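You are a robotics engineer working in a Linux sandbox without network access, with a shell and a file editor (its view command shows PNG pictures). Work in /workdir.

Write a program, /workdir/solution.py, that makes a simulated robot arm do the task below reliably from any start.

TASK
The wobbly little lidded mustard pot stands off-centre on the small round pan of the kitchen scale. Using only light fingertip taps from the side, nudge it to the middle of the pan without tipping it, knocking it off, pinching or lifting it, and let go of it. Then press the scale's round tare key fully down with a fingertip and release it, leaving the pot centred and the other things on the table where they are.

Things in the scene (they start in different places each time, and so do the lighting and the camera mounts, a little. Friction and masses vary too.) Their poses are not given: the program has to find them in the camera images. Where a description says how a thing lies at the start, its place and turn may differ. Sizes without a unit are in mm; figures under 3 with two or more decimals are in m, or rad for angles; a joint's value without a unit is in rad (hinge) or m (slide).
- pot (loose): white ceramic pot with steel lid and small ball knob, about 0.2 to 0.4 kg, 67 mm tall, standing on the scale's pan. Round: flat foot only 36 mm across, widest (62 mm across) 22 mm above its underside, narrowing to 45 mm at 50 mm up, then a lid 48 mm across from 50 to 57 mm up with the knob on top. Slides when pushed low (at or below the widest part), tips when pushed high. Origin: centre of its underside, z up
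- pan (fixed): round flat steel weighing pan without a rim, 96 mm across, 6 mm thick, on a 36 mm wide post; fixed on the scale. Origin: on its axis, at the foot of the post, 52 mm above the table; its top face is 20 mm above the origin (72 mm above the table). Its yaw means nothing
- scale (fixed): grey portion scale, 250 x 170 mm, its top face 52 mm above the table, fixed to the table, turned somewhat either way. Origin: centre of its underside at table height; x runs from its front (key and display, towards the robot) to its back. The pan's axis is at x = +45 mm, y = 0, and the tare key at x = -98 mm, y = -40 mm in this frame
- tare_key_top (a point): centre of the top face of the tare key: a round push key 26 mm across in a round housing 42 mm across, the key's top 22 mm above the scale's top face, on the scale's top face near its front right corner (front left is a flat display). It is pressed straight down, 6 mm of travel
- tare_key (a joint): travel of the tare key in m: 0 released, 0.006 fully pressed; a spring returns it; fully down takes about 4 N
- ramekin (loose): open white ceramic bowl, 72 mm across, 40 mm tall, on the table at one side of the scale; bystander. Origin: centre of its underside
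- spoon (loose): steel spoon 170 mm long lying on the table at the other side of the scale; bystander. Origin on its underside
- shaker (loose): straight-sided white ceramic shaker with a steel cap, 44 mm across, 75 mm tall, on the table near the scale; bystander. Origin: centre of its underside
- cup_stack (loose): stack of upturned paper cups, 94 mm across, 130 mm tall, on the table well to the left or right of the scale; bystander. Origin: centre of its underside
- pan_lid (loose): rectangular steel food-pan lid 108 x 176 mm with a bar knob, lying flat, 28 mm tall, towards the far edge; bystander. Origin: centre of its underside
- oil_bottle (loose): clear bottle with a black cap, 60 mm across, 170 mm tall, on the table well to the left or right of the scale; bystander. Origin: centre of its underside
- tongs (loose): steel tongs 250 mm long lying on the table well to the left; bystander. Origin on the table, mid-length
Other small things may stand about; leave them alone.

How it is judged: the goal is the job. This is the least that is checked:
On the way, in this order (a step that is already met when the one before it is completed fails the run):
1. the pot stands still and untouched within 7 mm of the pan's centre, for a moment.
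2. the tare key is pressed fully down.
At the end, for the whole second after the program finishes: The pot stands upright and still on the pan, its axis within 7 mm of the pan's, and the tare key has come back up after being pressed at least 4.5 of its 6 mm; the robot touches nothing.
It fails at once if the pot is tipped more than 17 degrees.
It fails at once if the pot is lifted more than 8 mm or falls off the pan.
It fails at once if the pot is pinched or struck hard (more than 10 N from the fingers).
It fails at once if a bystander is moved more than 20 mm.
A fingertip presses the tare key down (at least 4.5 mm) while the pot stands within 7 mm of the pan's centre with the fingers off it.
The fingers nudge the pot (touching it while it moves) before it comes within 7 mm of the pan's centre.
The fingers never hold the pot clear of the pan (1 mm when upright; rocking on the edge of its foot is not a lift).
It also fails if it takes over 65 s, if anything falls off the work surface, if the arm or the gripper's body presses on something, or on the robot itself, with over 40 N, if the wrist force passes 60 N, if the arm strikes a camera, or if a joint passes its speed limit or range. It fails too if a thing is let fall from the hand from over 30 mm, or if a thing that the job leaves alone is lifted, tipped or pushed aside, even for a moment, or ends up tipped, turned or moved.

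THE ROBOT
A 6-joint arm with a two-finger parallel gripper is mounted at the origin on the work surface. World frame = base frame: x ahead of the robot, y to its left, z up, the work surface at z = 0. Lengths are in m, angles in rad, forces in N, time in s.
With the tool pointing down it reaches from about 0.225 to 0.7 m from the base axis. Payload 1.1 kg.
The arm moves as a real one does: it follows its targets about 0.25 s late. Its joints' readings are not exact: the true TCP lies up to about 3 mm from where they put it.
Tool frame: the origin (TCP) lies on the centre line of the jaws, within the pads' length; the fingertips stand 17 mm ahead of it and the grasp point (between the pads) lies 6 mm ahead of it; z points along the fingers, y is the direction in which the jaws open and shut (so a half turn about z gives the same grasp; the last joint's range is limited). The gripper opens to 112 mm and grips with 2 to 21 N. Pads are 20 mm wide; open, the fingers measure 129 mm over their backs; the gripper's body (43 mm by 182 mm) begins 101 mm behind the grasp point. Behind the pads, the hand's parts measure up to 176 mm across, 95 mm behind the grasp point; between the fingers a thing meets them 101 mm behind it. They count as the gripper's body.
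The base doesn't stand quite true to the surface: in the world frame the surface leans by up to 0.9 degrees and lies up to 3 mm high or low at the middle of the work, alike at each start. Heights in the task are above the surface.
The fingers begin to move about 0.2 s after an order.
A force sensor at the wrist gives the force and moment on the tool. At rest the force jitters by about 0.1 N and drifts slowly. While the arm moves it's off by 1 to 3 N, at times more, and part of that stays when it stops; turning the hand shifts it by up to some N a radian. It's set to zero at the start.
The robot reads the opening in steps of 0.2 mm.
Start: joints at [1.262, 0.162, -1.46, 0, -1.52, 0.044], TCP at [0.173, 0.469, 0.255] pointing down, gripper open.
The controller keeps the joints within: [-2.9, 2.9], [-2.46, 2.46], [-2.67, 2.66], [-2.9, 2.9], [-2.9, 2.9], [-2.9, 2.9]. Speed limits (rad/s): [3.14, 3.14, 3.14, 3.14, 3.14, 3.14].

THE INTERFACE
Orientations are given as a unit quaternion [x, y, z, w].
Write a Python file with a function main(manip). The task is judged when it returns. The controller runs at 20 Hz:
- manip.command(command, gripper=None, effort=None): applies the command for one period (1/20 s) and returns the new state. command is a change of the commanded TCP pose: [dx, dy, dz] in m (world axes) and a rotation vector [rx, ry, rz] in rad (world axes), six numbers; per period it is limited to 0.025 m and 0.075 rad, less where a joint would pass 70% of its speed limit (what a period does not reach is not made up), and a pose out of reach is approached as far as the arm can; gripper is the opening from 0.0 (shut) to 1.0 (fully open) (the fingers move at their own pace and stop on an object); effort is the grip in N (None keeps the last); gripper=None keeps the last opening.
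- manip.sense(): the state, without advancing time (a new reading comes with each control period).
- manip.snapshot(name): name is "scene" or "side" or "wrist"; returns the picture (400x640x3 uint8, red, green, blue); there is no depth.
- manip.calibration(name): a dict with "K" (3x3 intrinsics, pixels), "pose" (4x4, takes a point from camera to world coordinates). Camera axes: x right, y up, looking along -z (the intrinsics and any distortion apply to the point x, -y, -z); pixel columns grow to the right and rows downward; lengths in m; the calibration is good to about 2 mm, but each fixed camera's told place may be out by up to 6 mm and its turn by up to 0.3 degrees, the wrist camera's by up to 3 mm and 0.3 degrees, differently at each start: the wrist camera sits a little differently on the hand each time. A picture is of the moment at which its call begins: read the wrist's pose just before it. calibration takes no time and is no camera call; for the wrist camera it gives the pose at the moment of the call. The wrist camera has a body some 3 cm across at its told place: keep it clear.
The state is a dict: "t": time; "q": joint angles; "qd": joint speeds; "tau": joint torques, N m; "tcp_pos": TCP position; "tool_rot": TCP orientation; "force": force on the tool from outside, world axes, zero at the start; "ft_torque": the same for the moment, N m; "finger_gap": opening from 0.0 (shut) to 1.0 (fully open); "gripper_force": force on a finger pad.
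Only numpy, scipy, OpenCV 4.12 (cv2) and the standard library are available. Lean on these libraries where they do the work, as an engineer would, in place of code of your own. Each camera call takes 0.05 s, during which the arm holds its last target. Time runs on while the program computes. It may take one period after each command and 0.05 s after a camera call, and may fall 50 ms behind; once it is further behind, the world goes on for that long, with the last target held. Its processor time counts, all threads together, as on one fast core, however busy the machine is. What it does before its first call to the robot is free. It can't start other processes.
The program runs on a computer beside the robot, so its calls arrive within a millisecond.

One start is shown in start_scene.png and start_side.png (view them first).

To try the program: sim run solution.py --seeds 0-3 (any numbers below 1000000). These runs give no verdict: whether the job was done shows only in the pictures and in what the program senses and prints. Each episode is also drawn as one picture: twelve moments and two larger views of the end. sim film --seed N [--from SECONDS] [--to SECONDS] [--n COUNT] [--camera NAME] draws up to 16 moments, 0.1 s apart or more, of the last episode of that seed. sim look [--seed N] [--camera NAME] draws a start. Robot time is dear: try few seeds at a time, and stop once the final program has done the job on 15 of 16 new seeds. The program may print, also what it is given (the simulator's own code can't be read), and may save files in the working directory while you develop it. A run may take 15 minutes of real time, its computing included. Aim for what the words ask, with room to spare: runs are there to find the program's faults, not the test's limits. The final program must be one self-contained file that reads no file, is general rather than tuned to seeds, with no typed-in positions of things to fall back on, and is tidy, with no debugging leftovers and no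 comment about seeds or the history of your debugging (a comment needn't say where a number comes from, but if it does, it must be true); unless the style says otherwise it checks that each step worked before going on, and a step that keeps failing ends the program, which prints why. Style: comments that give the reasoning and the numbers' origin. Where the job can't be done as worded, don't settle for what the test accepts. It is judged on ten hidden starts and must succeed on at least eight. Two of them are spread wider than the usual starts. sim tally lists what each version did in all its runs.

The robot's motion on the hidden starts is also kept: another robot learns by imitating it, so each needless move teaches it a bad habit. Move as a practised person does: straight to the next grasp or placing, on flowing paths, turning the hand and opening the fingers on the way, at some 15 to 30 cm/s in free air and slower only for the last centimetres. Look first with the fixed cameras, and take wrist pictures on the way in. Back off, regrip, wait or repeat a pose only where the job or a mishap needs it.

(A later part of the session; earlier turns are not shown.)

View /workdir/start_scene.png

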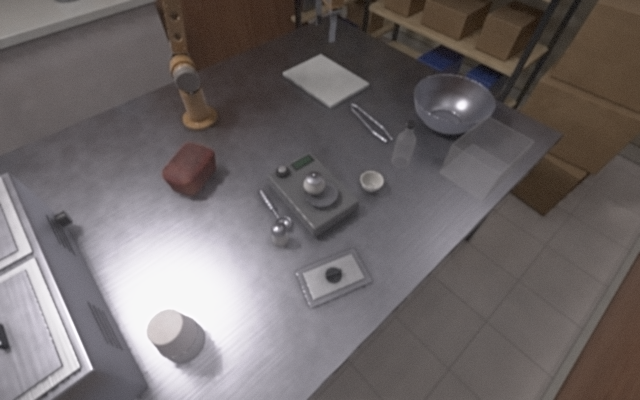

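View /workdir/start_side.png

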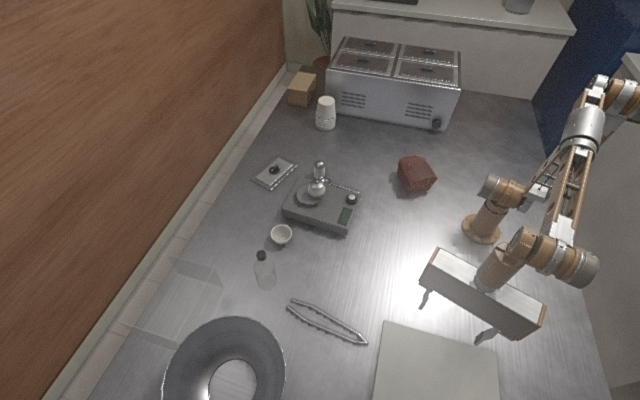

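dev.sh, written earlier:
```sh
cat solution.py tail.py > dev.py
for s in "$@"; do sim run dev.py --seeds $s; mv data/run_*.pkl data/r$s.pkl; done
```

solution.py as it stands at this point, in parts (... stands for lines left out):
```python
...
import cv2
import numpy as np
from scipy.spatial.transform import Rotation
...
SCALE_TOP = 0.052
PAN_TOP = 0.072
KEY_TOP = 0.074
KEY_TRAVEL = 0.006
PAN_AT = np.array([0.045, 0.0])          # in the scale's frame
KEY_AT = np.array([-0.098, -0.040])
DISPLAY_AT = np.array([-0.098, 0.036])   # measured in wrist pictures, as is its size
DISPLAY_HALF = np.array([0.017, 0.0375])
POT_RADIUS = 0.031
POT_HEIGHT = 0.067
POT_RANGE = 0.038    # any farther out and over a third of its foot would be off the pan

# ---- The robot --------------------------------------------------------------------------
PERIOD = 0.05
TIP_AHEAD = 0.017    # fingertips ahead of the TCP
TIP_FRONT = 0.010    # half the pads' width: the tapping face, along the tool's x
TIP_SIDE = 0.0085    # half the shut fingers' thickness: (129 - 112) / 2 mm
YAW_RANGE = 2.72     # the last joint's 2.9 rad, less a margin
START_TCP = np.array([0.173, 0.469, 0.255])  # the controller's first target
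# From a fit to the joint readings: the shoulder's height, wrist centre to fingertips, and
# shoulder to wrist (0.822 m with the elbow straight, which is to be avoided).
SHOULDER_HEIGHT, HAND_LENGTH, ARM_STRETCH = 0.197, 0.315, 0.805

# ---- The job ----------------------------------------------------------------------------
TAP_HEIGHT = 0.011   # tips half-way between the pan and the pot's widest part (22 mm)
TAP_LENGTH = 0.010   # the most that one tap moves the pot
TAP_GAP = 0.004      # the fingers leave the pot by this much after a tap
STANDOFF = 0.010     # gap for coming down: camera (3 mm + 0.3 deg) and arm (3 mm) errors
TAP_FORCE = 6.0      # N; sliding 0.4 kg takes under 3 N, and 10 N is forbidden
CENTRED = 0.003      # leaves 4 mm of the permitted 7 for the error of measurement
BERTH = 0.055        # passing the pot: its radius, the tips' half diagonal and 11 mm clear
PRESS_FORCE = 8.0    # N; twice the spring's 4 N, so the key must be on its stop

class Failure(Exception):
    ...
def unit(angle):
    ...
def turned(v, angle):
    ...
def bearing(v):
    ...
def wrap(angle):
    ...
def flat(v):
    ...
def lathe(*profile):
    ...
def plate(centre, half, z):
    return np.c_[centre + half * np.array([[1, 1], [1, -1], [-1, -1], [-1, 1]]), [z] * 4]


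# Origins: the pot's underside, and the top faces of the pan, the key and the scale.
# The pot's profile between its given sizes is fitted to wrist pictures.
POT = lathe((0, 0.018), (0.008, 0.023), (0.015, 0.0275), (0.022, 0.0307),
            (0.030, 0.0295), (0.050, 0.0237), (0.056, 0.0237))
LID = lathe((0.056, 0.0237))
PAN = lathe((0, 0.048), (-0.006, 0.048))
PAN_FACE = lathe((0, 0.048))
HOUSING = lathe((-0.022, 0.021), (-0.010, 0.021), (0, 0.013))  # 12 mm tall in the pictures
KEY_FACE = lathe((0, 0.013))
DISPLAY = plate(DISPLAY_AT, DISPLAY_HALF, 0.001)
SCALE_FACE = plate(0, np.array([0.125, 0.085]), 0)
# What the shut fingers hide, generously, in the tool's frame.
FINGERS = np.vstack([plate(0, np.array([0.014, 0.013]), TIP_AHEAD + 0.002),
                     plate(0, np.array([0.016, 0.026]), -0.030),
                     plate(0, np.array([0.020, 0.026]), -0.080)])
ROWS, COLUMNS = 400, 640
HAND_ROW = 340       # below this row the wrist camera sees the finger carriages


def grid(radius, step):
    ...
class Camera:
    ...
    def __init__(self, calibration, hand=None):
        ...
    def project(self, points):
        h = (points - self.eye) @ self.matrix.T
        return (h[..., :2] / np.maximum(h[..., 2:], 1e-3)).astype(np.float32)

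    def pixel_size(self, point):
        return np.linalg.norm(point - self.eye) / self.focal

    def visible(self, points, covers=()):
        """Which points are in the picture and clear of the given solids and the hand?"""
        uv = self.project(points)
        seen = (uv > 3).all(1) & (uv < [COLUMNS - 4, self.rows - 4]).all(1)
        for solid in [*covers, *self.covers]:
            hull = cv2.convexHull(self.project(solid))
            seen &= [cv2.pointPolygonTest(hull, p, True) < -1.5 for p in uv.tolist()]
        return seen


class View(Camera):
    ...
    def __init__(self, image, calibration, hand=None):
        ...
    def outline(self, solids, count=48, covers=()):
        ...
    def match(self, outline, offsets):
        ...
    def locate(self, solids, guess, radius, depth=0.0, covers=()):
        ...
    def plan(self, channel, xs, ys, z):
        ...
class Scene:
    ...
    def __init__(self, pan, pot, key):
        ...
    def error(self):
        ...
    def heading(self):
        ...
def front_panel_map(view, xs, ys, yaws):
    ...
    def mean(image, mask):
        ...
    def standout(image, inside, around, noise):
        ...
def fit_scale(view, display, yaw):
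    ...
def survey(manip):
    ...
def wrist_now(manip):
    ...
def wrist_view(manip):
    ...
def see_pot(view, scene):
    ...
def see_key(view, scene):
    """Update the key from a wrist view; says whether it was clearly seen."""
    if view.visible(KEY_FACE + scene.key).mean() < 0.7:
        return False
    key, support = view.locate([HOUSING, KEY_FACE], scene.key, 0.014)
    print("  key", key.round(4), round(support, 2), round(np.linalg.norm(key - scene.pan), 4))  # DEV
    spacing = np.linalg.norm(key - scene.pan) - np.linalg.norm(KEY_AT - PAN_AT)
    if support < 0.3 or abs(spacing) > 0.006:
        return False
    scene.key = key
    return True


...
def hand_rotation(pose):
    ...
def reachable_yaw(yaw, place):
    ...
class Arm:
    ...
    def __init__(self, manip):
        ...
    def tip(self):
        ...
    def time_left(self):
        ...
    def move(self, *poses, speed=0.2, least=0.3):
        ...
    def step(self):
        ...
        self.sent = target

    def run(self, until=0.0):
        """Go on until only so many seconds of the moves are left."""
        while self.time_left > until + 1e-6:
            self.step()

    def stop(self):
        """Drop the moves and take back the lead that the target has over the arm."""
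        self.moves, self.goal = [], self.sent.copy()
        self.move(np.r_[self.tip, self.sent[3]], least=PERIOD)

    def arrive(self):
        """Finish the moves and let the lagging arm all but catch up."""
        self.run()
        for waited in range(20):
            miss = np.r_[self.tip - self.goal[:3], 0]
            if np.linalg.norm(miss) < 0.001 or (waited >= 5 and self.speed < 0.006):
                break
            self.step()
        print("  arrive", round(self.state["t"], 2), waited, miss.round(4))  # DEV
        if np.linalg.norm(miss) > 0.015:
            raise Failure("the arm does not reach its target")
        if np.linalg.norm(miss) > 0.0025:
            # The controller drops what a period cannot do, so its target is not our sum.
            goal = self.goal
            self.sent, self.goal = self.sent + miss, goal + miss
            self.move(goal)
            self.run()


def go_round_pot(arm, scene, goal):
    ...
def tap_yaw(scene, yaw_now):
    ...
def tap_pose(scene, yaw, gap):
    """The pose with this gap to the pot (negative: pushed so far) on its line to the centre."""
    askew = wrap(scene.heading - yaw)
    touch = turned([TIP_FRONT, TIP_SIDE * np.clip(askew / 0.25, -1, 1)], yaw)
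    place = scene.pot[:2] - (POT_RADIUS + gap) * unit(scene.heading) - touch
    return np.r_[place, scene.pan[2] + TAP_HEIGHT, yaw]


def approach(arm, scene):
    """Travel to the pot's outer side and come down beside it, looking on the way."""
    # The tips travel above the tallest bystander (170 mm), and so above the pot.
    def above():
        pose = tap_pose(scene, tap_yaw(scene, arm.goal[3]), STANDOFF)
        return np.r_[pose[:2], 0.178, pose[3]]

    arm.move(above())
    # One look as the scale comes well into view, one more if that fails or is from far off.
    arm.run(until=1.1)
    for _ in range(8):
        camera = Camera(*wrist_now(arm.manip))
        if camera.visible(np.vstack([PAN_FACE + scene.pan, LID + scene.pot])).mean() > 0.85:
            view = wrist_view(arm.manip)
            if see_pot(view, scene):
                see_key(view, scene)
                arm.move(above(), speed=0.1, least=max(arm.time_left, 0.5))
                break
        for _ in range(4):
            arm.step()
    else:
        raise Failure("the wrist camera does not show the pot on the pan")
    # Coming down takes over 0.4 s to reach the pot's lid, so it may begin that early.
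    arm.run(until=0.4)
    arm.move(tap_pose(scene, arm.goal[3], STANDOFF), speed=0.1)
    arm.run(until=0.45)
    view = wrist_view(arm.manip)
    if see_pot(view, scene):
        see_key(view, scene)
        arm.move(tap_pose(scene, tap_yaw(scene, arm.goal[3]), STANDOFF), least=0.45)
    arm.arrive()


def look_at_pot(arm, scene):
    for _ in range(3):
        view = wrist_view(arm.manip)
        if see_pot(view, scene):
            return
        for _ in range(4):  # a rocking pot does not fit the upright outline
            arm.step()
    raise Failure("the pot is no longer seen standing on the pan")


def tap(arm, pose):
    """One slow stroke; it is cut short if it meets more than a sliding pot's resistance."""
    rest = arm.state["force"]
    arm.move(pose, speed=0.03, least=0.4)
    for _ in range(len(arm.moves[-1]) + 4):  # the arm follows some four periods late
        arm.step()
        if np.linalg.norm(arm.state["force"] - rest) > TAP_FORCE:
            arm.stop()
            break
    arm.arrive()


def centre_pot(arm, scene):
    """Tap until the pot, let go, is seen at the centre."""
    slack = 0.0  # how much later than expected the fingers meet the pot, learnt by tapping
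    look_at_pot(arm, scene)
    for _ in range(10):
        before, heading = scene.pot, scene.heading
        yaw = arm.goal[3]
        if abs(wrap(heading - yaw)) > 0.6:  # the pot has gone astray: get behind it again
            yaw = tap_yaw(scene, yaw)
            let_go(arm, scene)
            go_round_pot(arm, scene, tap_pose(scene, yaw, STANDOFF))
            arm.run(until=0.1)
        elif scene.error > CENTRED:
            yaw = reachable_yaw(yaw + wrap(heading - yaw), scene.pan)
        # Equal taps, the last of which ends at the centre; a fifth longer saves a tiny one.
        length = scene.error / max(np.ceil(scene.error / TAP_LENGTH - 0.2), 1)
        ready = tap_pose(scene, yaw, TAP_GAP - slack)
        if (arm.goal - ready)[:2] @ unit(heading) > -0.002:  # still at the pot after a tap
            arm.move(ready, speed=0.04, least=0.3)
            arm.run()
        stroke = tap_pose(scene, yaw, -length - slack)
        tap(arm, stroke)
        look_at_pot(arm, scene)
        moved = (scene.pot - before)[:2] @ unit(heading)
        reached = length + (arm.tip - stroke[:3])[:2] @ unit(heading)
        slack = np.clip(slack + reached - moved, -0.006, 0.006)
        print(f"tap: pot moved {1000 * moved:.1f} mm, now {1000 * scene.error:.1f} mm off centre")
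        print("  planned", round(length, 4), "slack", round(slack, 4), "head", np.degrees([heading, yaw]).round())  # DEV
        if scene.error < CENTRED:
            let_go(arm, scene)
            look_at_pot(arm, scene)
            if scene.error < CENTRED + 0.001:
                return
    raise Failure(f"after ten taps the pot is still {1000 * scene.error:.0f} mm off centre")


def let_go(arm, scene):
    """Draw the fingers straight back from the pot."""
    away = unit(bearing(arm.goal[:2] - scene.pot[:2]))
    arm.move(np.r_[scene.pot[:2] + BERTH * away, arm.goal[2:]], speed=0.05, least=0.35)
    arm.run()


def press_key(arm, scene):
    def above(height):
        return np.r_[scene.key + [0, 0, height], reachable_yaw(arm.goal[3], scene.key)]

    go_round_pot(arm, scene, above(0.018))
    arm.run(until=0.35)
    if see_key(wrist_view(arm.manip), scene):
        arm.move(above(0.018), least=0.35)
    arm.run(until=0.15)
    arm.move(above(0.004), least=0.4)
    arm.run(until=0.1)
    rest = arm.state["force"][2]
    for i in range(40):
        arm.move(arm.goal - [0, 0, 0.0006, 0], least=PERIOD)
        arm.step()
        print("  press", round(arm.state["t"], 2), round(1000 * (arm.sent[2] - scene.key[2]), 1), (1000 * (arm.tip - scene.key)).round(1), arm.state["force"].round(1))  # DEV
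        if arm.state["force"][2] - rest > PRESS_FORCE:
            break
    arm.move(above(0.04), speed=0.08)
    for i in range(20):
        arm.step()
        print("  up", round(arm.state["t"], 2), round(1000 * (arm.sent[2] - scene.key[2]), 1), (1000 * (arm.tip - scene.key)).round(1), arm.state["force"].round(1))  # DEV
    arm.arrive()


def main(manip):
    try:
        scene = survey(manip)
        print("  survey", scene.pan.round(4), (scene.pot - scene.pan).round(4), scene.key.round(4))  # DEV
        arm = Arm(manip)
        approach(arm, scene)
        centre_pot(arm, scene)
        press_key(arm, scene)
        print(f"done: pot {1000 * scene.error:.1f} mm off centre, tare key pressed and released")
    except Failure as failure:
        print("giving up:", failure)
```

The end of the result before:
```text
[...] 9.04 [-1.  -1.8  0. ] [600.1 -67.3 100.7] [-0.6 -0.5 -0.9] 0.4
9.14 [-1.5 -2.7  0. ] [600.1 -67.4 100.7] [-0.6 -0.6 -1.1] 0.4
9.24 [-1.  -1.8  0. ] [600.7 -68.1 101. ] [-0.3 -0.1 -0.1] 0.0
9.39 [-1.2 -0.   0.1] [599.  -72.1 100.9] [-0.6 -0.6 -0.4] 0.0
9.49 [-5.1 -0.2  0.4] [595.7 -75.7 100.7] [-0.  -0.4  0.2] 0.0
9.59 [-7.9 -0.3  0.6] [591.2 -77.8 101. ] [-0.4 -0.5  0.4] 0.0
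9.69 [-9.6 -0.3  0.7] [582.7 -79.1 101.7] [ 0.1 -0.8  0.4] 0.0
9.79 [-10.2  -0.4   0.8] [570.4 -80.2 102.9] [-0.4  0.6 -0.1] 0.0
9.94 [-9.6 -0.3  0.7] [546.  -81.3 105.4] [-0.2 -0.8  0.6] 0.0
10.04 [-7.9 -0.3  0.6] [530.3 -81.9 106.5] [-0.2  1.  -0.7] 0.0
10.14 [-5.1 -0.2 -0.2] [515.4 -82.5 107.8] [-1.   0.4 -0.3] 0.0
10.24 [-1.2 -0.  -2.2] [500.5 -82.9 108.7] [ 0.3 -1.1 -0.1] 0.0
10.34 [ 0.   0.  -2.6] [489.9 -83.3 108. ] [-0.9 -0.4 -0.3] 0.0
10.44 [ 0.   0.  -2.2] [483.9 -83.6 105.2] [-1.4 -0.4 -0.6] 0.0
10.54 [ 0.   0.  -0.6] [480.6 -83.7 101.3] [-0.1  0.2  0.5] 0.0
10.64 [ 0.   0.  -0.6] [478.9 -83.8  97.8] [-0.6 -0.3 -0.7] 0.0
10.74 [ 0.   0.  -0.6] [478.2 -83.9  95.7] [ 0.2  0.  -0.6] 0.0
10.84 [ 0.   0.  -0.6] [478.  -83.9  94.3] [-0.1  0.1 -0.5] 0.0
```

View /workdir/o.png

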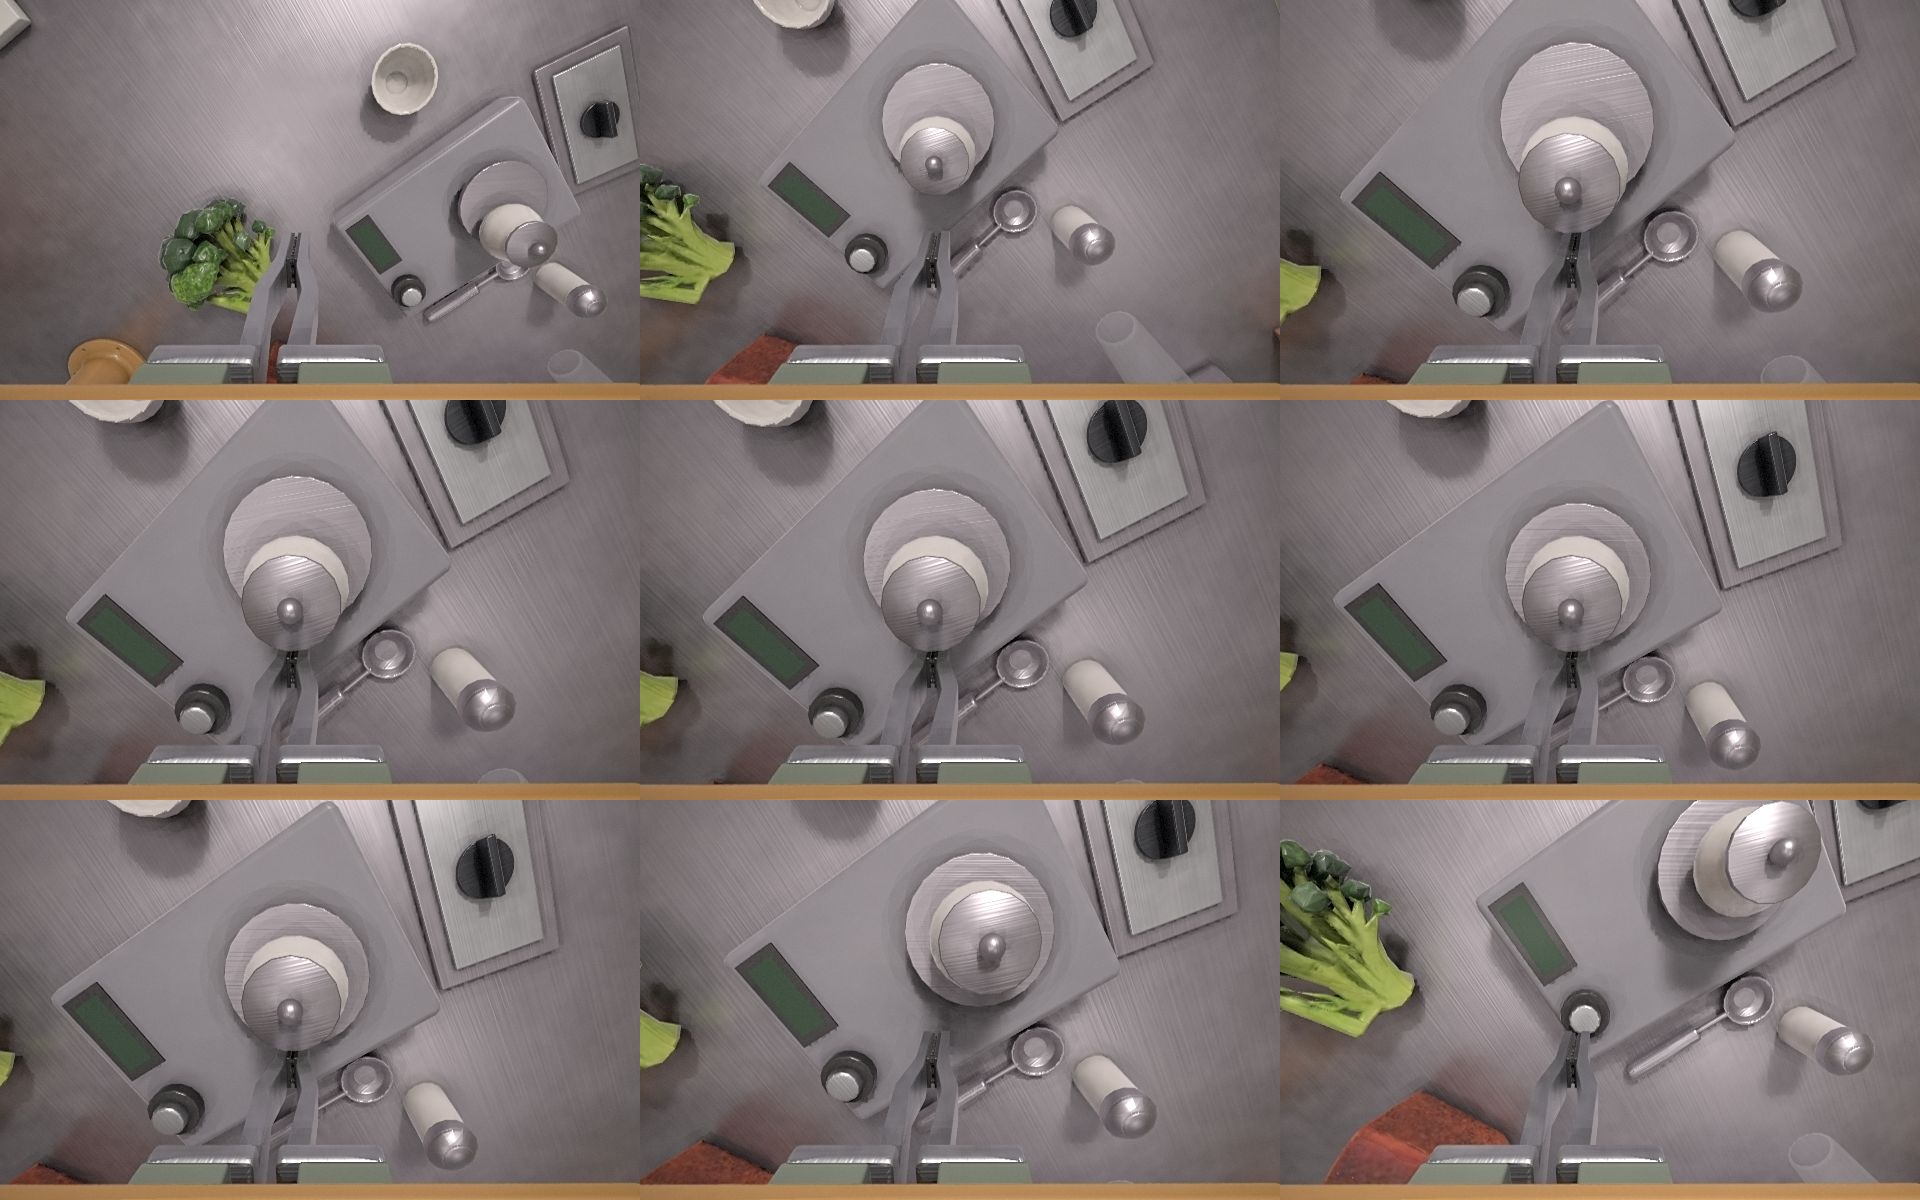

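```bash
cd /workdir; python3 - <<'E'
s=open('solution.py').read()
s=s.replace("TAP_GAP = 0.004      # the fingers leave the pot by this much after a tap","TAP_GAP = 0.008      # drawn back between taps; joint friction swallows some 3 mm of it")
s=s.replace('''plate(0, np.array([0.016, 0.026]), -0.030),
                     plate(0, np.array([0.020, 0.026]), -0.080)])''','''plate(0, np.array([0.014, 0.021]), -0.025),
                     plate(0, np.array([0.010, 0.019]), -0.075)])''')
s=s.replace('''    if view.visible(KEY_FACE + scene.key).mean() < 0.7:
        return False
''','''    if not view.shows(KEY_FACE + scene.key):
        return False
''')
s=s.replace('''    def visible(self''','''    def shows(self, points):
        return self.visible(points).mean() > 0.85

    def visible(self''')
a=s.index('def approach');
s=s[:a]+'''def approach(arm, scene):
    """Travel to the pot's outer side and come down beside it, looking on the way."""
    def beside():
        return tap_pose(scene, tap_yaw(scene, arm.goal[3]), STANDOFF)

    def above():
        pose = beside()
        pose[2] = TRAVEL_HEIGHT
        return pose

    def look():
        pan_and_pot = np.vstack([PAN_FACE + scene.pan, LID + scene.pot])
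        if not Camera(*wrist_now(arm.manip)).shows(pan_and_pot):
            return False
        view = wrist_view(arm.manip)
        if not see_pot(view, scene):
            return False
        see_key(view, scene)
        return True

    arm.move(above())
    # The first look comes early enough for its correction to melt into the travel. The
    # hand does not come down on the fixed cameras' word alone.
    arm.run(until=0.9)
    for _ in range(12):
        if look():
            break
        arm.wait(0.15)
    else:
        raise Failure("the wrist camera does not show the pot on the pan")
    arm.move(above(), speed=0.1, least=max(arm.time_left, 0.4))
    # Coming down takes over 0.4 s to reach the pot's lid, so it may begin that early.
    arm.run(until=0.4)
    arm.move(np.r_[arm.goal[:2], scene.pan[2] + TAP_HEIGHT, arm.goal[3]], speed=0.1)
    arm.run(until=0.5)
    if look():
        arm.move(beside(), least=0.45)
    arm.arrive()


def look_at_pot(arm, scene):
    for _ in range(3):
        if see_pot(wrist_view(arm.manip), scene):
            return
        arm.wait(0.3)  # a rocking pot does not fit the upright outline
    raise Failure("the pot is no longer seen standing on the pan")


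def draw_back(arm, pose, heading):
    """Leave the pot for the pose; returns once the lagging fingers have really left it."""
    contact = arm.tip
    arm.move(pose, speed=0.05, least=0.25)
    arm.run()
    for _ in range(20):
        if (contact - arm.tip)[:2] @ unit(heading) > 0.0015:
            return
        arm.step()
    raise Failure("the fingers do not come away from the pot")


def tap(arm, pose):
    """One slow stroke; it is cut short if it meets more than a sliding pot's resistance."""
    rest = arm.state["force"]
    arm.move(pose, speed=0.035, least=0.4)
    for _ in range(round((arm.time_left + LAG) / PERIOD)):
        arm.step()
        if np.linalg.norm(arm.state["force"] - rest) > TAP_FORCE:
            print("tap cut short: too much resistance")
            arm.stop()
            break
    arm.arrive(waited=LAG)


def centre_pot(arm, scene):
    """Tap until the pot, let go, is seen at the centre."""
    slack = 0.0  # how much later than expected the fingers meet the pot, learnt by tapping
    touching = False
    look_at_pot(arm, scene)
    for _ in range(10):
        before, heading, yaw = scene.pot, scene.heading, arm.goal[3]
        if abs(wrap(heading - yaw)) > 0.6:  # the pot has gone astray: get behind it again
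            yaw = tap_yaw(scene, yaw)
            if touching:
                let_go(arm, scene)
            go_round_pot(arm, scene, tap_pose(scene, yaw, STANDOFF))
            arm.arrive()
        else:
            yaw = reachable_yaw(yaw + wrap(heading - yaw), scene.pan)
            if touching:
                draw_back(arm, tap_pose(scene, yaw, TAP_GAP - slack), heading)
        # Equal taps, the last of which ends at the centre; a little longer saves a tiny one.
        length = scene.error / max(np.ceil(scene.error / TAP_LENGTH - 0.2), 1)
        stroke = tap_pose(scene, yaw, -length - slack)
        tap(arm, stroke)
        touching = True
        look_at_pot(arm, scene)
        moved = (scene.pot - before)[:2] @ unit(heading)
        pushed = length + (arm.tip - stroke[:3])[:2] @ unit(heading)
        slack = np.clip(slack + pushed - moved, -0.006, 0.006)
        print(f"tap: pot moved {1000 * moved:.1f} mm, now {1000 * scene.error:.1f} mm off centre")
        print("  planned", round(length, 4), "slack", round(slack, 4), "head", np.degrees([heading, yaw]).round())  # DEV
        if scene.error < CENTRED:
            # Look again with the fingers off it, in case it was leaning on its foot's edge.
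            let_go(arm, scene)
            touching = False
            look_at_pot(arm, scene)
            if scene.error < CENTRED + 0.001:
                return
    raise Failure(f"after ten taps the pot is still {1000 * scene.error:.0f} mm off centre")


def let_go(arm, scene):
    """Draw the fingers straight back to the pot's berth."""
    heading = bearing(scene.pot[:2] - arm.goal[:2])
    draw_back(arm, np.r_[scene.pot[:2] - BERTH * unit(heading), arm.goal[2:]], heading)


def push_down(arm, key_height):
    """Sink until the fingers meet a hard stop; says whether that was the key's own."""
    rest = arm.state["force"][2]
    trace = []
    # At 15 mm/s the lag adds only a few N after the stop is felt. The target may sink
    # 14 mm past the key's travel: 6 for errors, 4 for the lag and 4 for the arm's give.
    while arm.goal[2] > key_height - KEY_TRAVEL - 0.014:
        arm.move(arm.goal - [0, 0, 0.015 * PERIOD, 0], least=PERIOD)
        arm.step()
        trace.append((arm.tip[2], arm.state["force"][2] - rest))
        if trace[-1][1] > PRESS_FORCE:
            break
    else:
        return False
    height, force = np.array(trace).T
    # The key shows by its spring, felt 1 to 4 mm before the stop. The force reading can
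    # drift by as much, so a stop at just the expected depth counts too; the housing, the
    # only other thing in reach, is 4 mm deeper.
    sprung = force[abs(height - height[-1] - 0.0025) < 0.0015]
    depth = key_height - height[-1]
    print("  press depth", round(depth, 4), "sprung", sprung.round(1), "rest", round(rest, 1), "xy", (arm.tip - arm.goal[:3]).round(4), len(trace))  # DEV
    return (len(sprung) > 0 and sprung.mean() > 1.2) or abs(depth - KEY_TRAVEL) < 0.002


def press_key(arm, scene):
    """Go to the key, press it to its stop and lift off it."""
    def above(height):
        return np.r_[scene.key + [0, 0, height], reachable_yaw(arm.goal[3], scene.key)]

    go_round_pot(arm, scene, above(0.018))
    # A fresh look at the key on the way, if it comes into view in time to be of use.
    arm.run(until=0.5)
    while arm.time_left > 0.15:
        if Camera(*wrist_now(arm.manip)).shows(HOUSING + scene.key):
            if see_key(wrist_view(arm.manip), scene):
                arm.move(above(0.018))
            break
        arm.step()
    arm.run(until=0.15)
    for _ in range(3):
        arm.move(above(0.005), speed=0.05, least=0.35)
        arm.run(until=0.05)
        pressed = push_down(arm, scene.key[2])
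        # High enough to be well clear, and for the camera to see the key past the fingers.
        arm.move(above(0.045), speed=0.08)
        arm.arrive()
        if pressed:
            return
        print("the key's stop was not felt")
        see_key(wrist_view(arm.manip), scene)
    raise Failure("the tare key could not be pressed in three tries")


'''+s[s.index('def main'):]
s=s.replace('''    def stop(self):''','''    def wait(self, seconds):
        """Let so much time pass, during which the moves go on."""
        for _ in range(round(seconds / PERIOD)):
            self.step()

    def stop(self):''')
s=s.replace('''    def arrive(self):
        """Finish the moves and let the lagging arm all but catch up."""
        self.run()
        for waited in range(20):
            miss = np.r_[self.tip - self.goal[:3], 0]
            if np.linalg.norm(miss) < 0.001 or (waited >= 5 and self.speed < 0.006):
                break
            self.step()
''','''    def arrive(self, waited=0.0):
        """Finish the moves and let the lagging arm all but catch up."""
        self.run()
        self.wait(LAG - waited)
        for waited in range(20):
            miss = np.r_[self.tip - self.goal[:3], 0]
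            if np.linalg.norm(miss) < 0.001 or self.speed < 0.008:
                break
            self.step()
''').replace("np.linalg.norm(miss) > 0.0025","np.linalg.norm(miss) > 0.004")
s=s.replace("PERIOD = 0.05\n","PERIOD = 0.05\nLAG = 0.25\n").replace("TAP_HEIGHT = 0.011","TRAVEL_HEIGHT = 0.178  # the tips pass above the tallest bystander (170 mm) and the pot\nTAP_HEIGHT = 0.011").replace("POT_HEIGHT = 0.067\n","")
open('solution.py','w').write(s)
E
bash dev.sh 0 1 7
```

```text
seed 0: ran (14.77 s, 0.38 s of it while the program computed)
  peaks (forces smoothed over 0.04 s; joint_speed as a share of its limit): {'wrist_N': 12.41, 'joint_speed': 0.25}
  printed:
      survey [ 0.6272 -0.129   0.072 ] [0.01  0.022 0.   ] [ 0.4819 -0.0984  0.074 ]
      see [ 0.634  -0.1314  0.0696] [0.0082 0.0204] 0.78 0.52
      key [ 0.4873 -0.1005  0.0716] 0.74 0.15
      see [ 0.6339 -0.1311  0.0711] [0.0076 0.0204] 0.77 0.58
      key [ 0.4878 -0.1007  0.0731] 0.72 0.1492
      arrive 5.33 4 [-0.0004  0.0002  0.0014  0.    ]
      see [ 0.6333 -0.1312  0.0714] [0.0076 0.0199] 0.82 0.62
      arrive 6.38 2 [0.0003 0.0013 0.0002 0.    ]
      see [ 0.6332 -0.131   0.0716] [0.0056 0.0119] 0.78 0.57
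    tap: pot moved 8.1 mm, now 13.1 mm off centre
      planned 0.0107 slack 0.0012 head [-111. -111.]
      arrive 7.67 4 [0.0002 0.0013 0.0001 0.    ]
      see [ 0.6333 -0.1311  0.0718] [0.0027 0.008 ] 0.77 0.6
    tap: pot moved 4.8 mm, now 8.4 mm off centre
      planned 0.0065 slack 0.0016 head [-115. -115.]
      arrive 9.07 4 [0.0004 0.0013 0.0004 0.    ]
      see [ 0.6331 -0.1311  0.0722] [0.0007 0.001 ] 0.74 0.59
    tap: pot moved 7.3 mm, now 1.2 mm off centre
      planned 0.0084 slack 0.0014 head [-109. -109.]
      see [ 0.6332 -0.131   0.0722] [ 0.0003 -0.0004] 0.75 0.59
      key [ 0.488  -0.1003  0.0742] 0.64 0.1484
      press depth 0.005 sprung [2.3 2.7 2.5 3.4] rest 0.3 xy [0.0003 0.0002 0.0065] 22
      arrive 13.32 5 [-0.001   0.0003 -0.0002  0.    ]
    done: pot 0.5 mm off centre, tare key pressed and released
seed 0 drawn, picture: /workdir/pics/film_11_0.png
1 run
seed 1: ran (14.67 s, 0.38 s of it while the program computed)
  peaks (forces smoothed over 0.04 s; joint_speed as a share of its limit): {'wrist_N': 12.97, 'joint_speed': 0.37}
  printed:
      survey [0.6673 0.0703 0.072 ] [ 0.018 -0.01   0.   ] [ 0.5563 -0.0283  0.074 ]
      see [0.667  0.0674 0.0711] [ 0.0212 -0.0084] 0.74 0.55
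      key [ 0.5553 -0.0322  0.0731] 0.76 0.1497
      see [0.667  0.0675 0.0713] [ 0.0215 -0.0086] 0.74 0.59
      key [ 0.5555 -0.0323  0.0733] 0.7 0.1497
      arrive 5.42 4 [-0.0002  0.0007  0.0015  0.    ]
      see [0.6672 0.0677 0.0722] [ 0.0212 -0.0088] 0.74 0.6
      arrive 6.33 1 [ 0.0008 -0.0004  0.0002  0.    ]
      see [0.6676 0.0676 0.0723] [ 0.0157 -0.0069] 0.72 0.62
    tap: pot moved 5.5 mm, now 17.2 mm off centre
      planned 0.0077 slack 0.0013 head [158. 158.]
      arrive 7.62 2 [ 0.0006 -0.0004  0.0002  0.    ]
      see [0.6676 0.0676 0.0721] [ 0.0082 -0.0038] 0.72 0.59
    tap: pot moved 8.1 mm, now 9.0 mm off centre
      planned 0.0086 slack 0.0011 head [156. 156.]
      arrive 8.93 2 [ 0.0006 -0.0003  0.0002  0.    ]
      see [0.6675 0.0675 0.0724] [ 0.0009 -0.0003] 0.71 0.61
    tap: pot moved 8.1 mm, now 0.9 mm off centre
      planned 0.009 slack 0.0013 head [155. 155.]
      see [0.6676 0.0676 0.0727] [ 0.     -0.0001] 0.71 0.59
      key [ 0.5565 -0.0309  0.0747] 0.62 0.1484
      press depth 0.0049 sprung [2.1 2.8 3.4] rest 0.3 xy [0.0003 0.0003 0.0074] 23
      arrive 13.22 3 [-0.0003  0.     -0.0009  0.    ]
    done: pot 0.1 mm off centre, tare key pressed and released
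seed 1 drawn, picture: /workdir/pics/film_12_1.png
1 run
seed 7: ran (13.72 s, 0.37 s of it while the program computed)
  peaks (forces smoothed over 0.04 s; joint_speed as a share of its limit): {'wrist_N': 11.9, 'joint_speed': 0.28}
  printed:
      survey [0.7085 0.109  0.072 ] [-0.002  0.026  0.   ] [0.5601 0.1099 0.074 ]
      see [0.7112 0.1107 0.0718] [-0.0037  0.0225] 0.79 0.59
      key [0.5613 0.1102 0.0738] 0.75 0.1499
      see [0.7108 0.1106 0.0733] [-0.0042  0.0216] 0.81 0.5
      key [0.5612 0.1098 0.0753] 0.75 0.1496
      arrive 4.67 4 [-0.0001  0.0002  0.0015  0.    ]
      see [0.7106 0.1101 0.0736] [-0.0039  0.0225] 0.79 0.55
      arrive 5.57 2 [-0.0006  0.0013  0.0001  0.    ]
      see [0.7106 0.1101 0.0739] [-0.0028  0.0165] 0.79 0.56
    tap: pot moved 6.0 mm, now 16.7 mm off centre
      planned 0.0076 slack 0.0002 head [-80. -80.]
      arrive 6.87 3 [ 0.0002  0.0012 -0.0002  0.    ]
      see [0.7106 0.1102 0.074 ] [-0.0011  0.0094] 0.79 0.52
    tap: pot moved 7.2 mm, now 9.4 mm off centre
      planned 0.0084 slack 0.0002 head [-80. -80.]
      arrive 8.22 4 [-0.0002  0.0011 -0.0007  0.    ]
      see [0.7105 0.1101 0.0741] [-0.0003  0.0012] 0.78 0.51
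    tap: pot moved 8.3 mm, now 1.3 mm off centre
      planned 0.0094 slack 0.0002 head [-83. -83.]
      see [0.7105 0.1101 0.074 ] [-0.0008  0.0004] 0.79 0.48
      key [0.5616 0.1094 0.076 ] 0.71 0.149
      press depth 0.0044 sprung [2.4 2.8 2.9 3.1] rest 0.1 xy [0.0002 0.0003 0.0071] 22
      arrive 12.27 3 [-0.0002  0.0002 -0.0008  0.    ]
    done: pot 0.9 mm off centre, tare key pressed and released
seed 7 drawn, picture: /workdir/pics/film_13_7.png
1 run
```

View /workdir/pics/film_12_1.png

```bash
cd /workdir; cat > plot.py <<'E'
import pickle,sys,numpy as np,cv2
rows=[]
for n in sys.argv[1:]:
    log,pics=pickle.load(open(f'data/r{n}.pkl','rb'))
    t=np.array([s['t'] for c,s in log]);P=np.array([s['tcp_pos'] for c,s in log]);F=np.array([s['force'] for c,s in log]);G=np.array([s['gripper_force'] for c,s in log])
    C=np.cumsum([c[:3] for c,s in log],0)+[.173,.469,.255]
    im=np.full((400,1500,3),255,np.uint8)
    def pl(x,y,col): cv2.polylines(im,[np.c_[x,y].astype(np.int32)],False,col,1,cv2.LINE_AA)
    X=t*70
    pl(X[1:],390-np.linalg.norm(np.diff(P,axis=0),axis=1)/np.diff(t)*1000,(0,0,0))
    pl(X,390-(P[:,2]-.08)*2000,(255,0,0)); pl(X,390-np.linalg.norm(F,axis=1)*20,(0,0,255)); pl(X,390-G*40,(0,160,0))
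    k=np.argmax(G>.2); o=P[k]
    for A,col in((P,(0,0,0)),(C,(0,0,255))): pl(1300+(A[:,0]-o[0])*3000,200-(A[:,1]-o[1])*3000,col)
    rows.append(im)
    print(n,'q6',np.array([s['q'][5] for c,s in log]).round(2)[[0,-1]],abs(np.array([s['q'][5] for c,s in log])).max(),'q3',max(s['q'][2] for c,s in log))
cv2.imwrite('o.png',np.vstack(rows))
E
python3 plot.py 0 1 7
```

View /workdir/o.png

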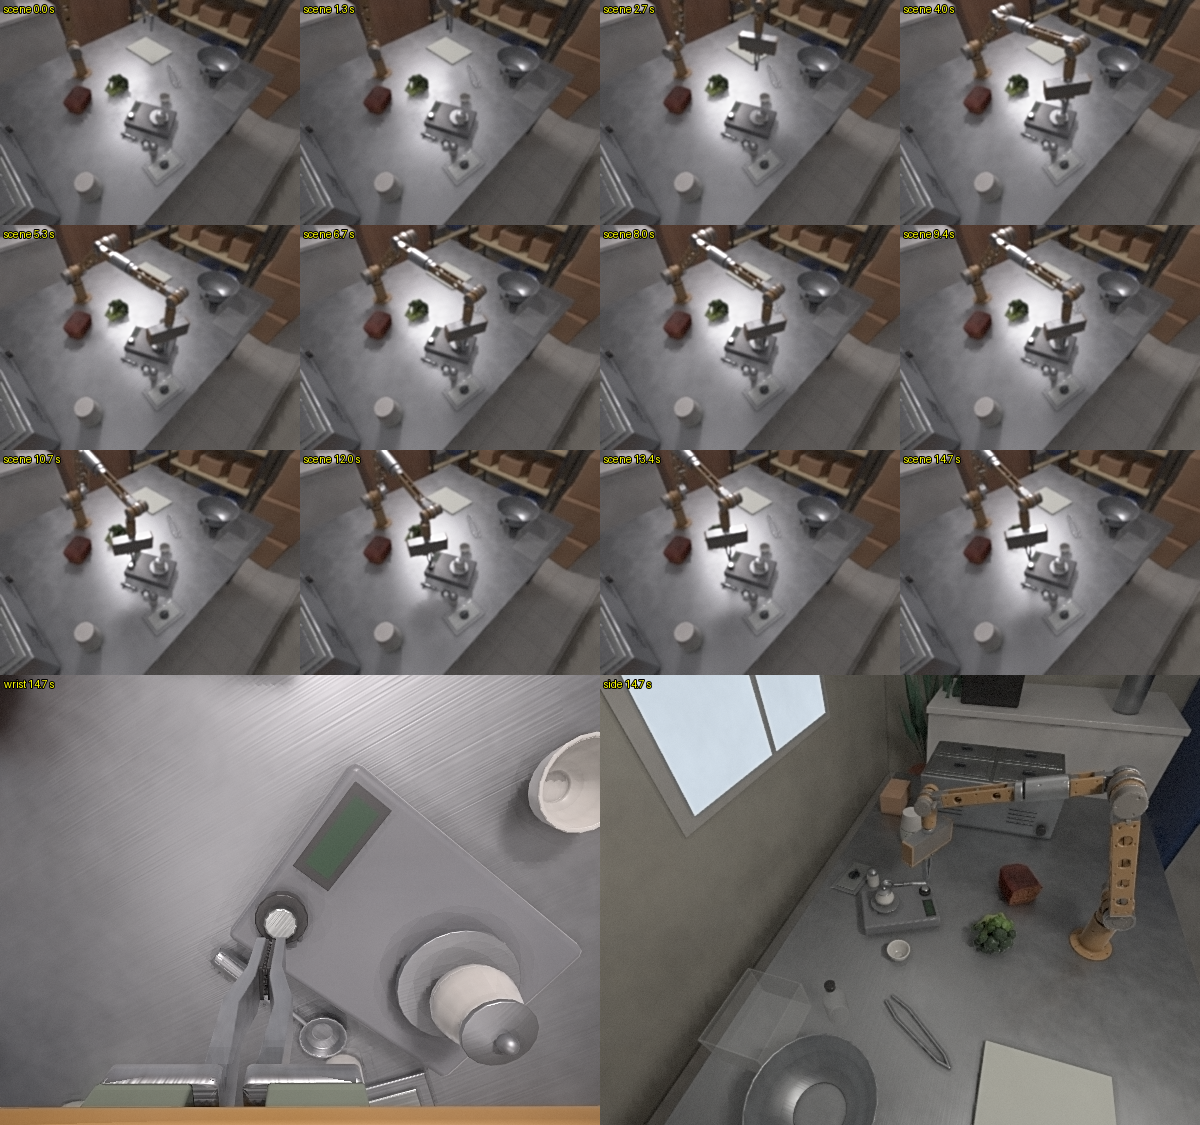

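```text
0 q6 [0.04 1.74] 1.9210755285786796 q3 -1.0309179779766415
1 q6 [ 0.04 -2.68] 2.681151375150196 q3 -0.6016487072019755
7 q6 [0.04 1.69] 1.7162761757301506 q3 -0.7155701722044004
```

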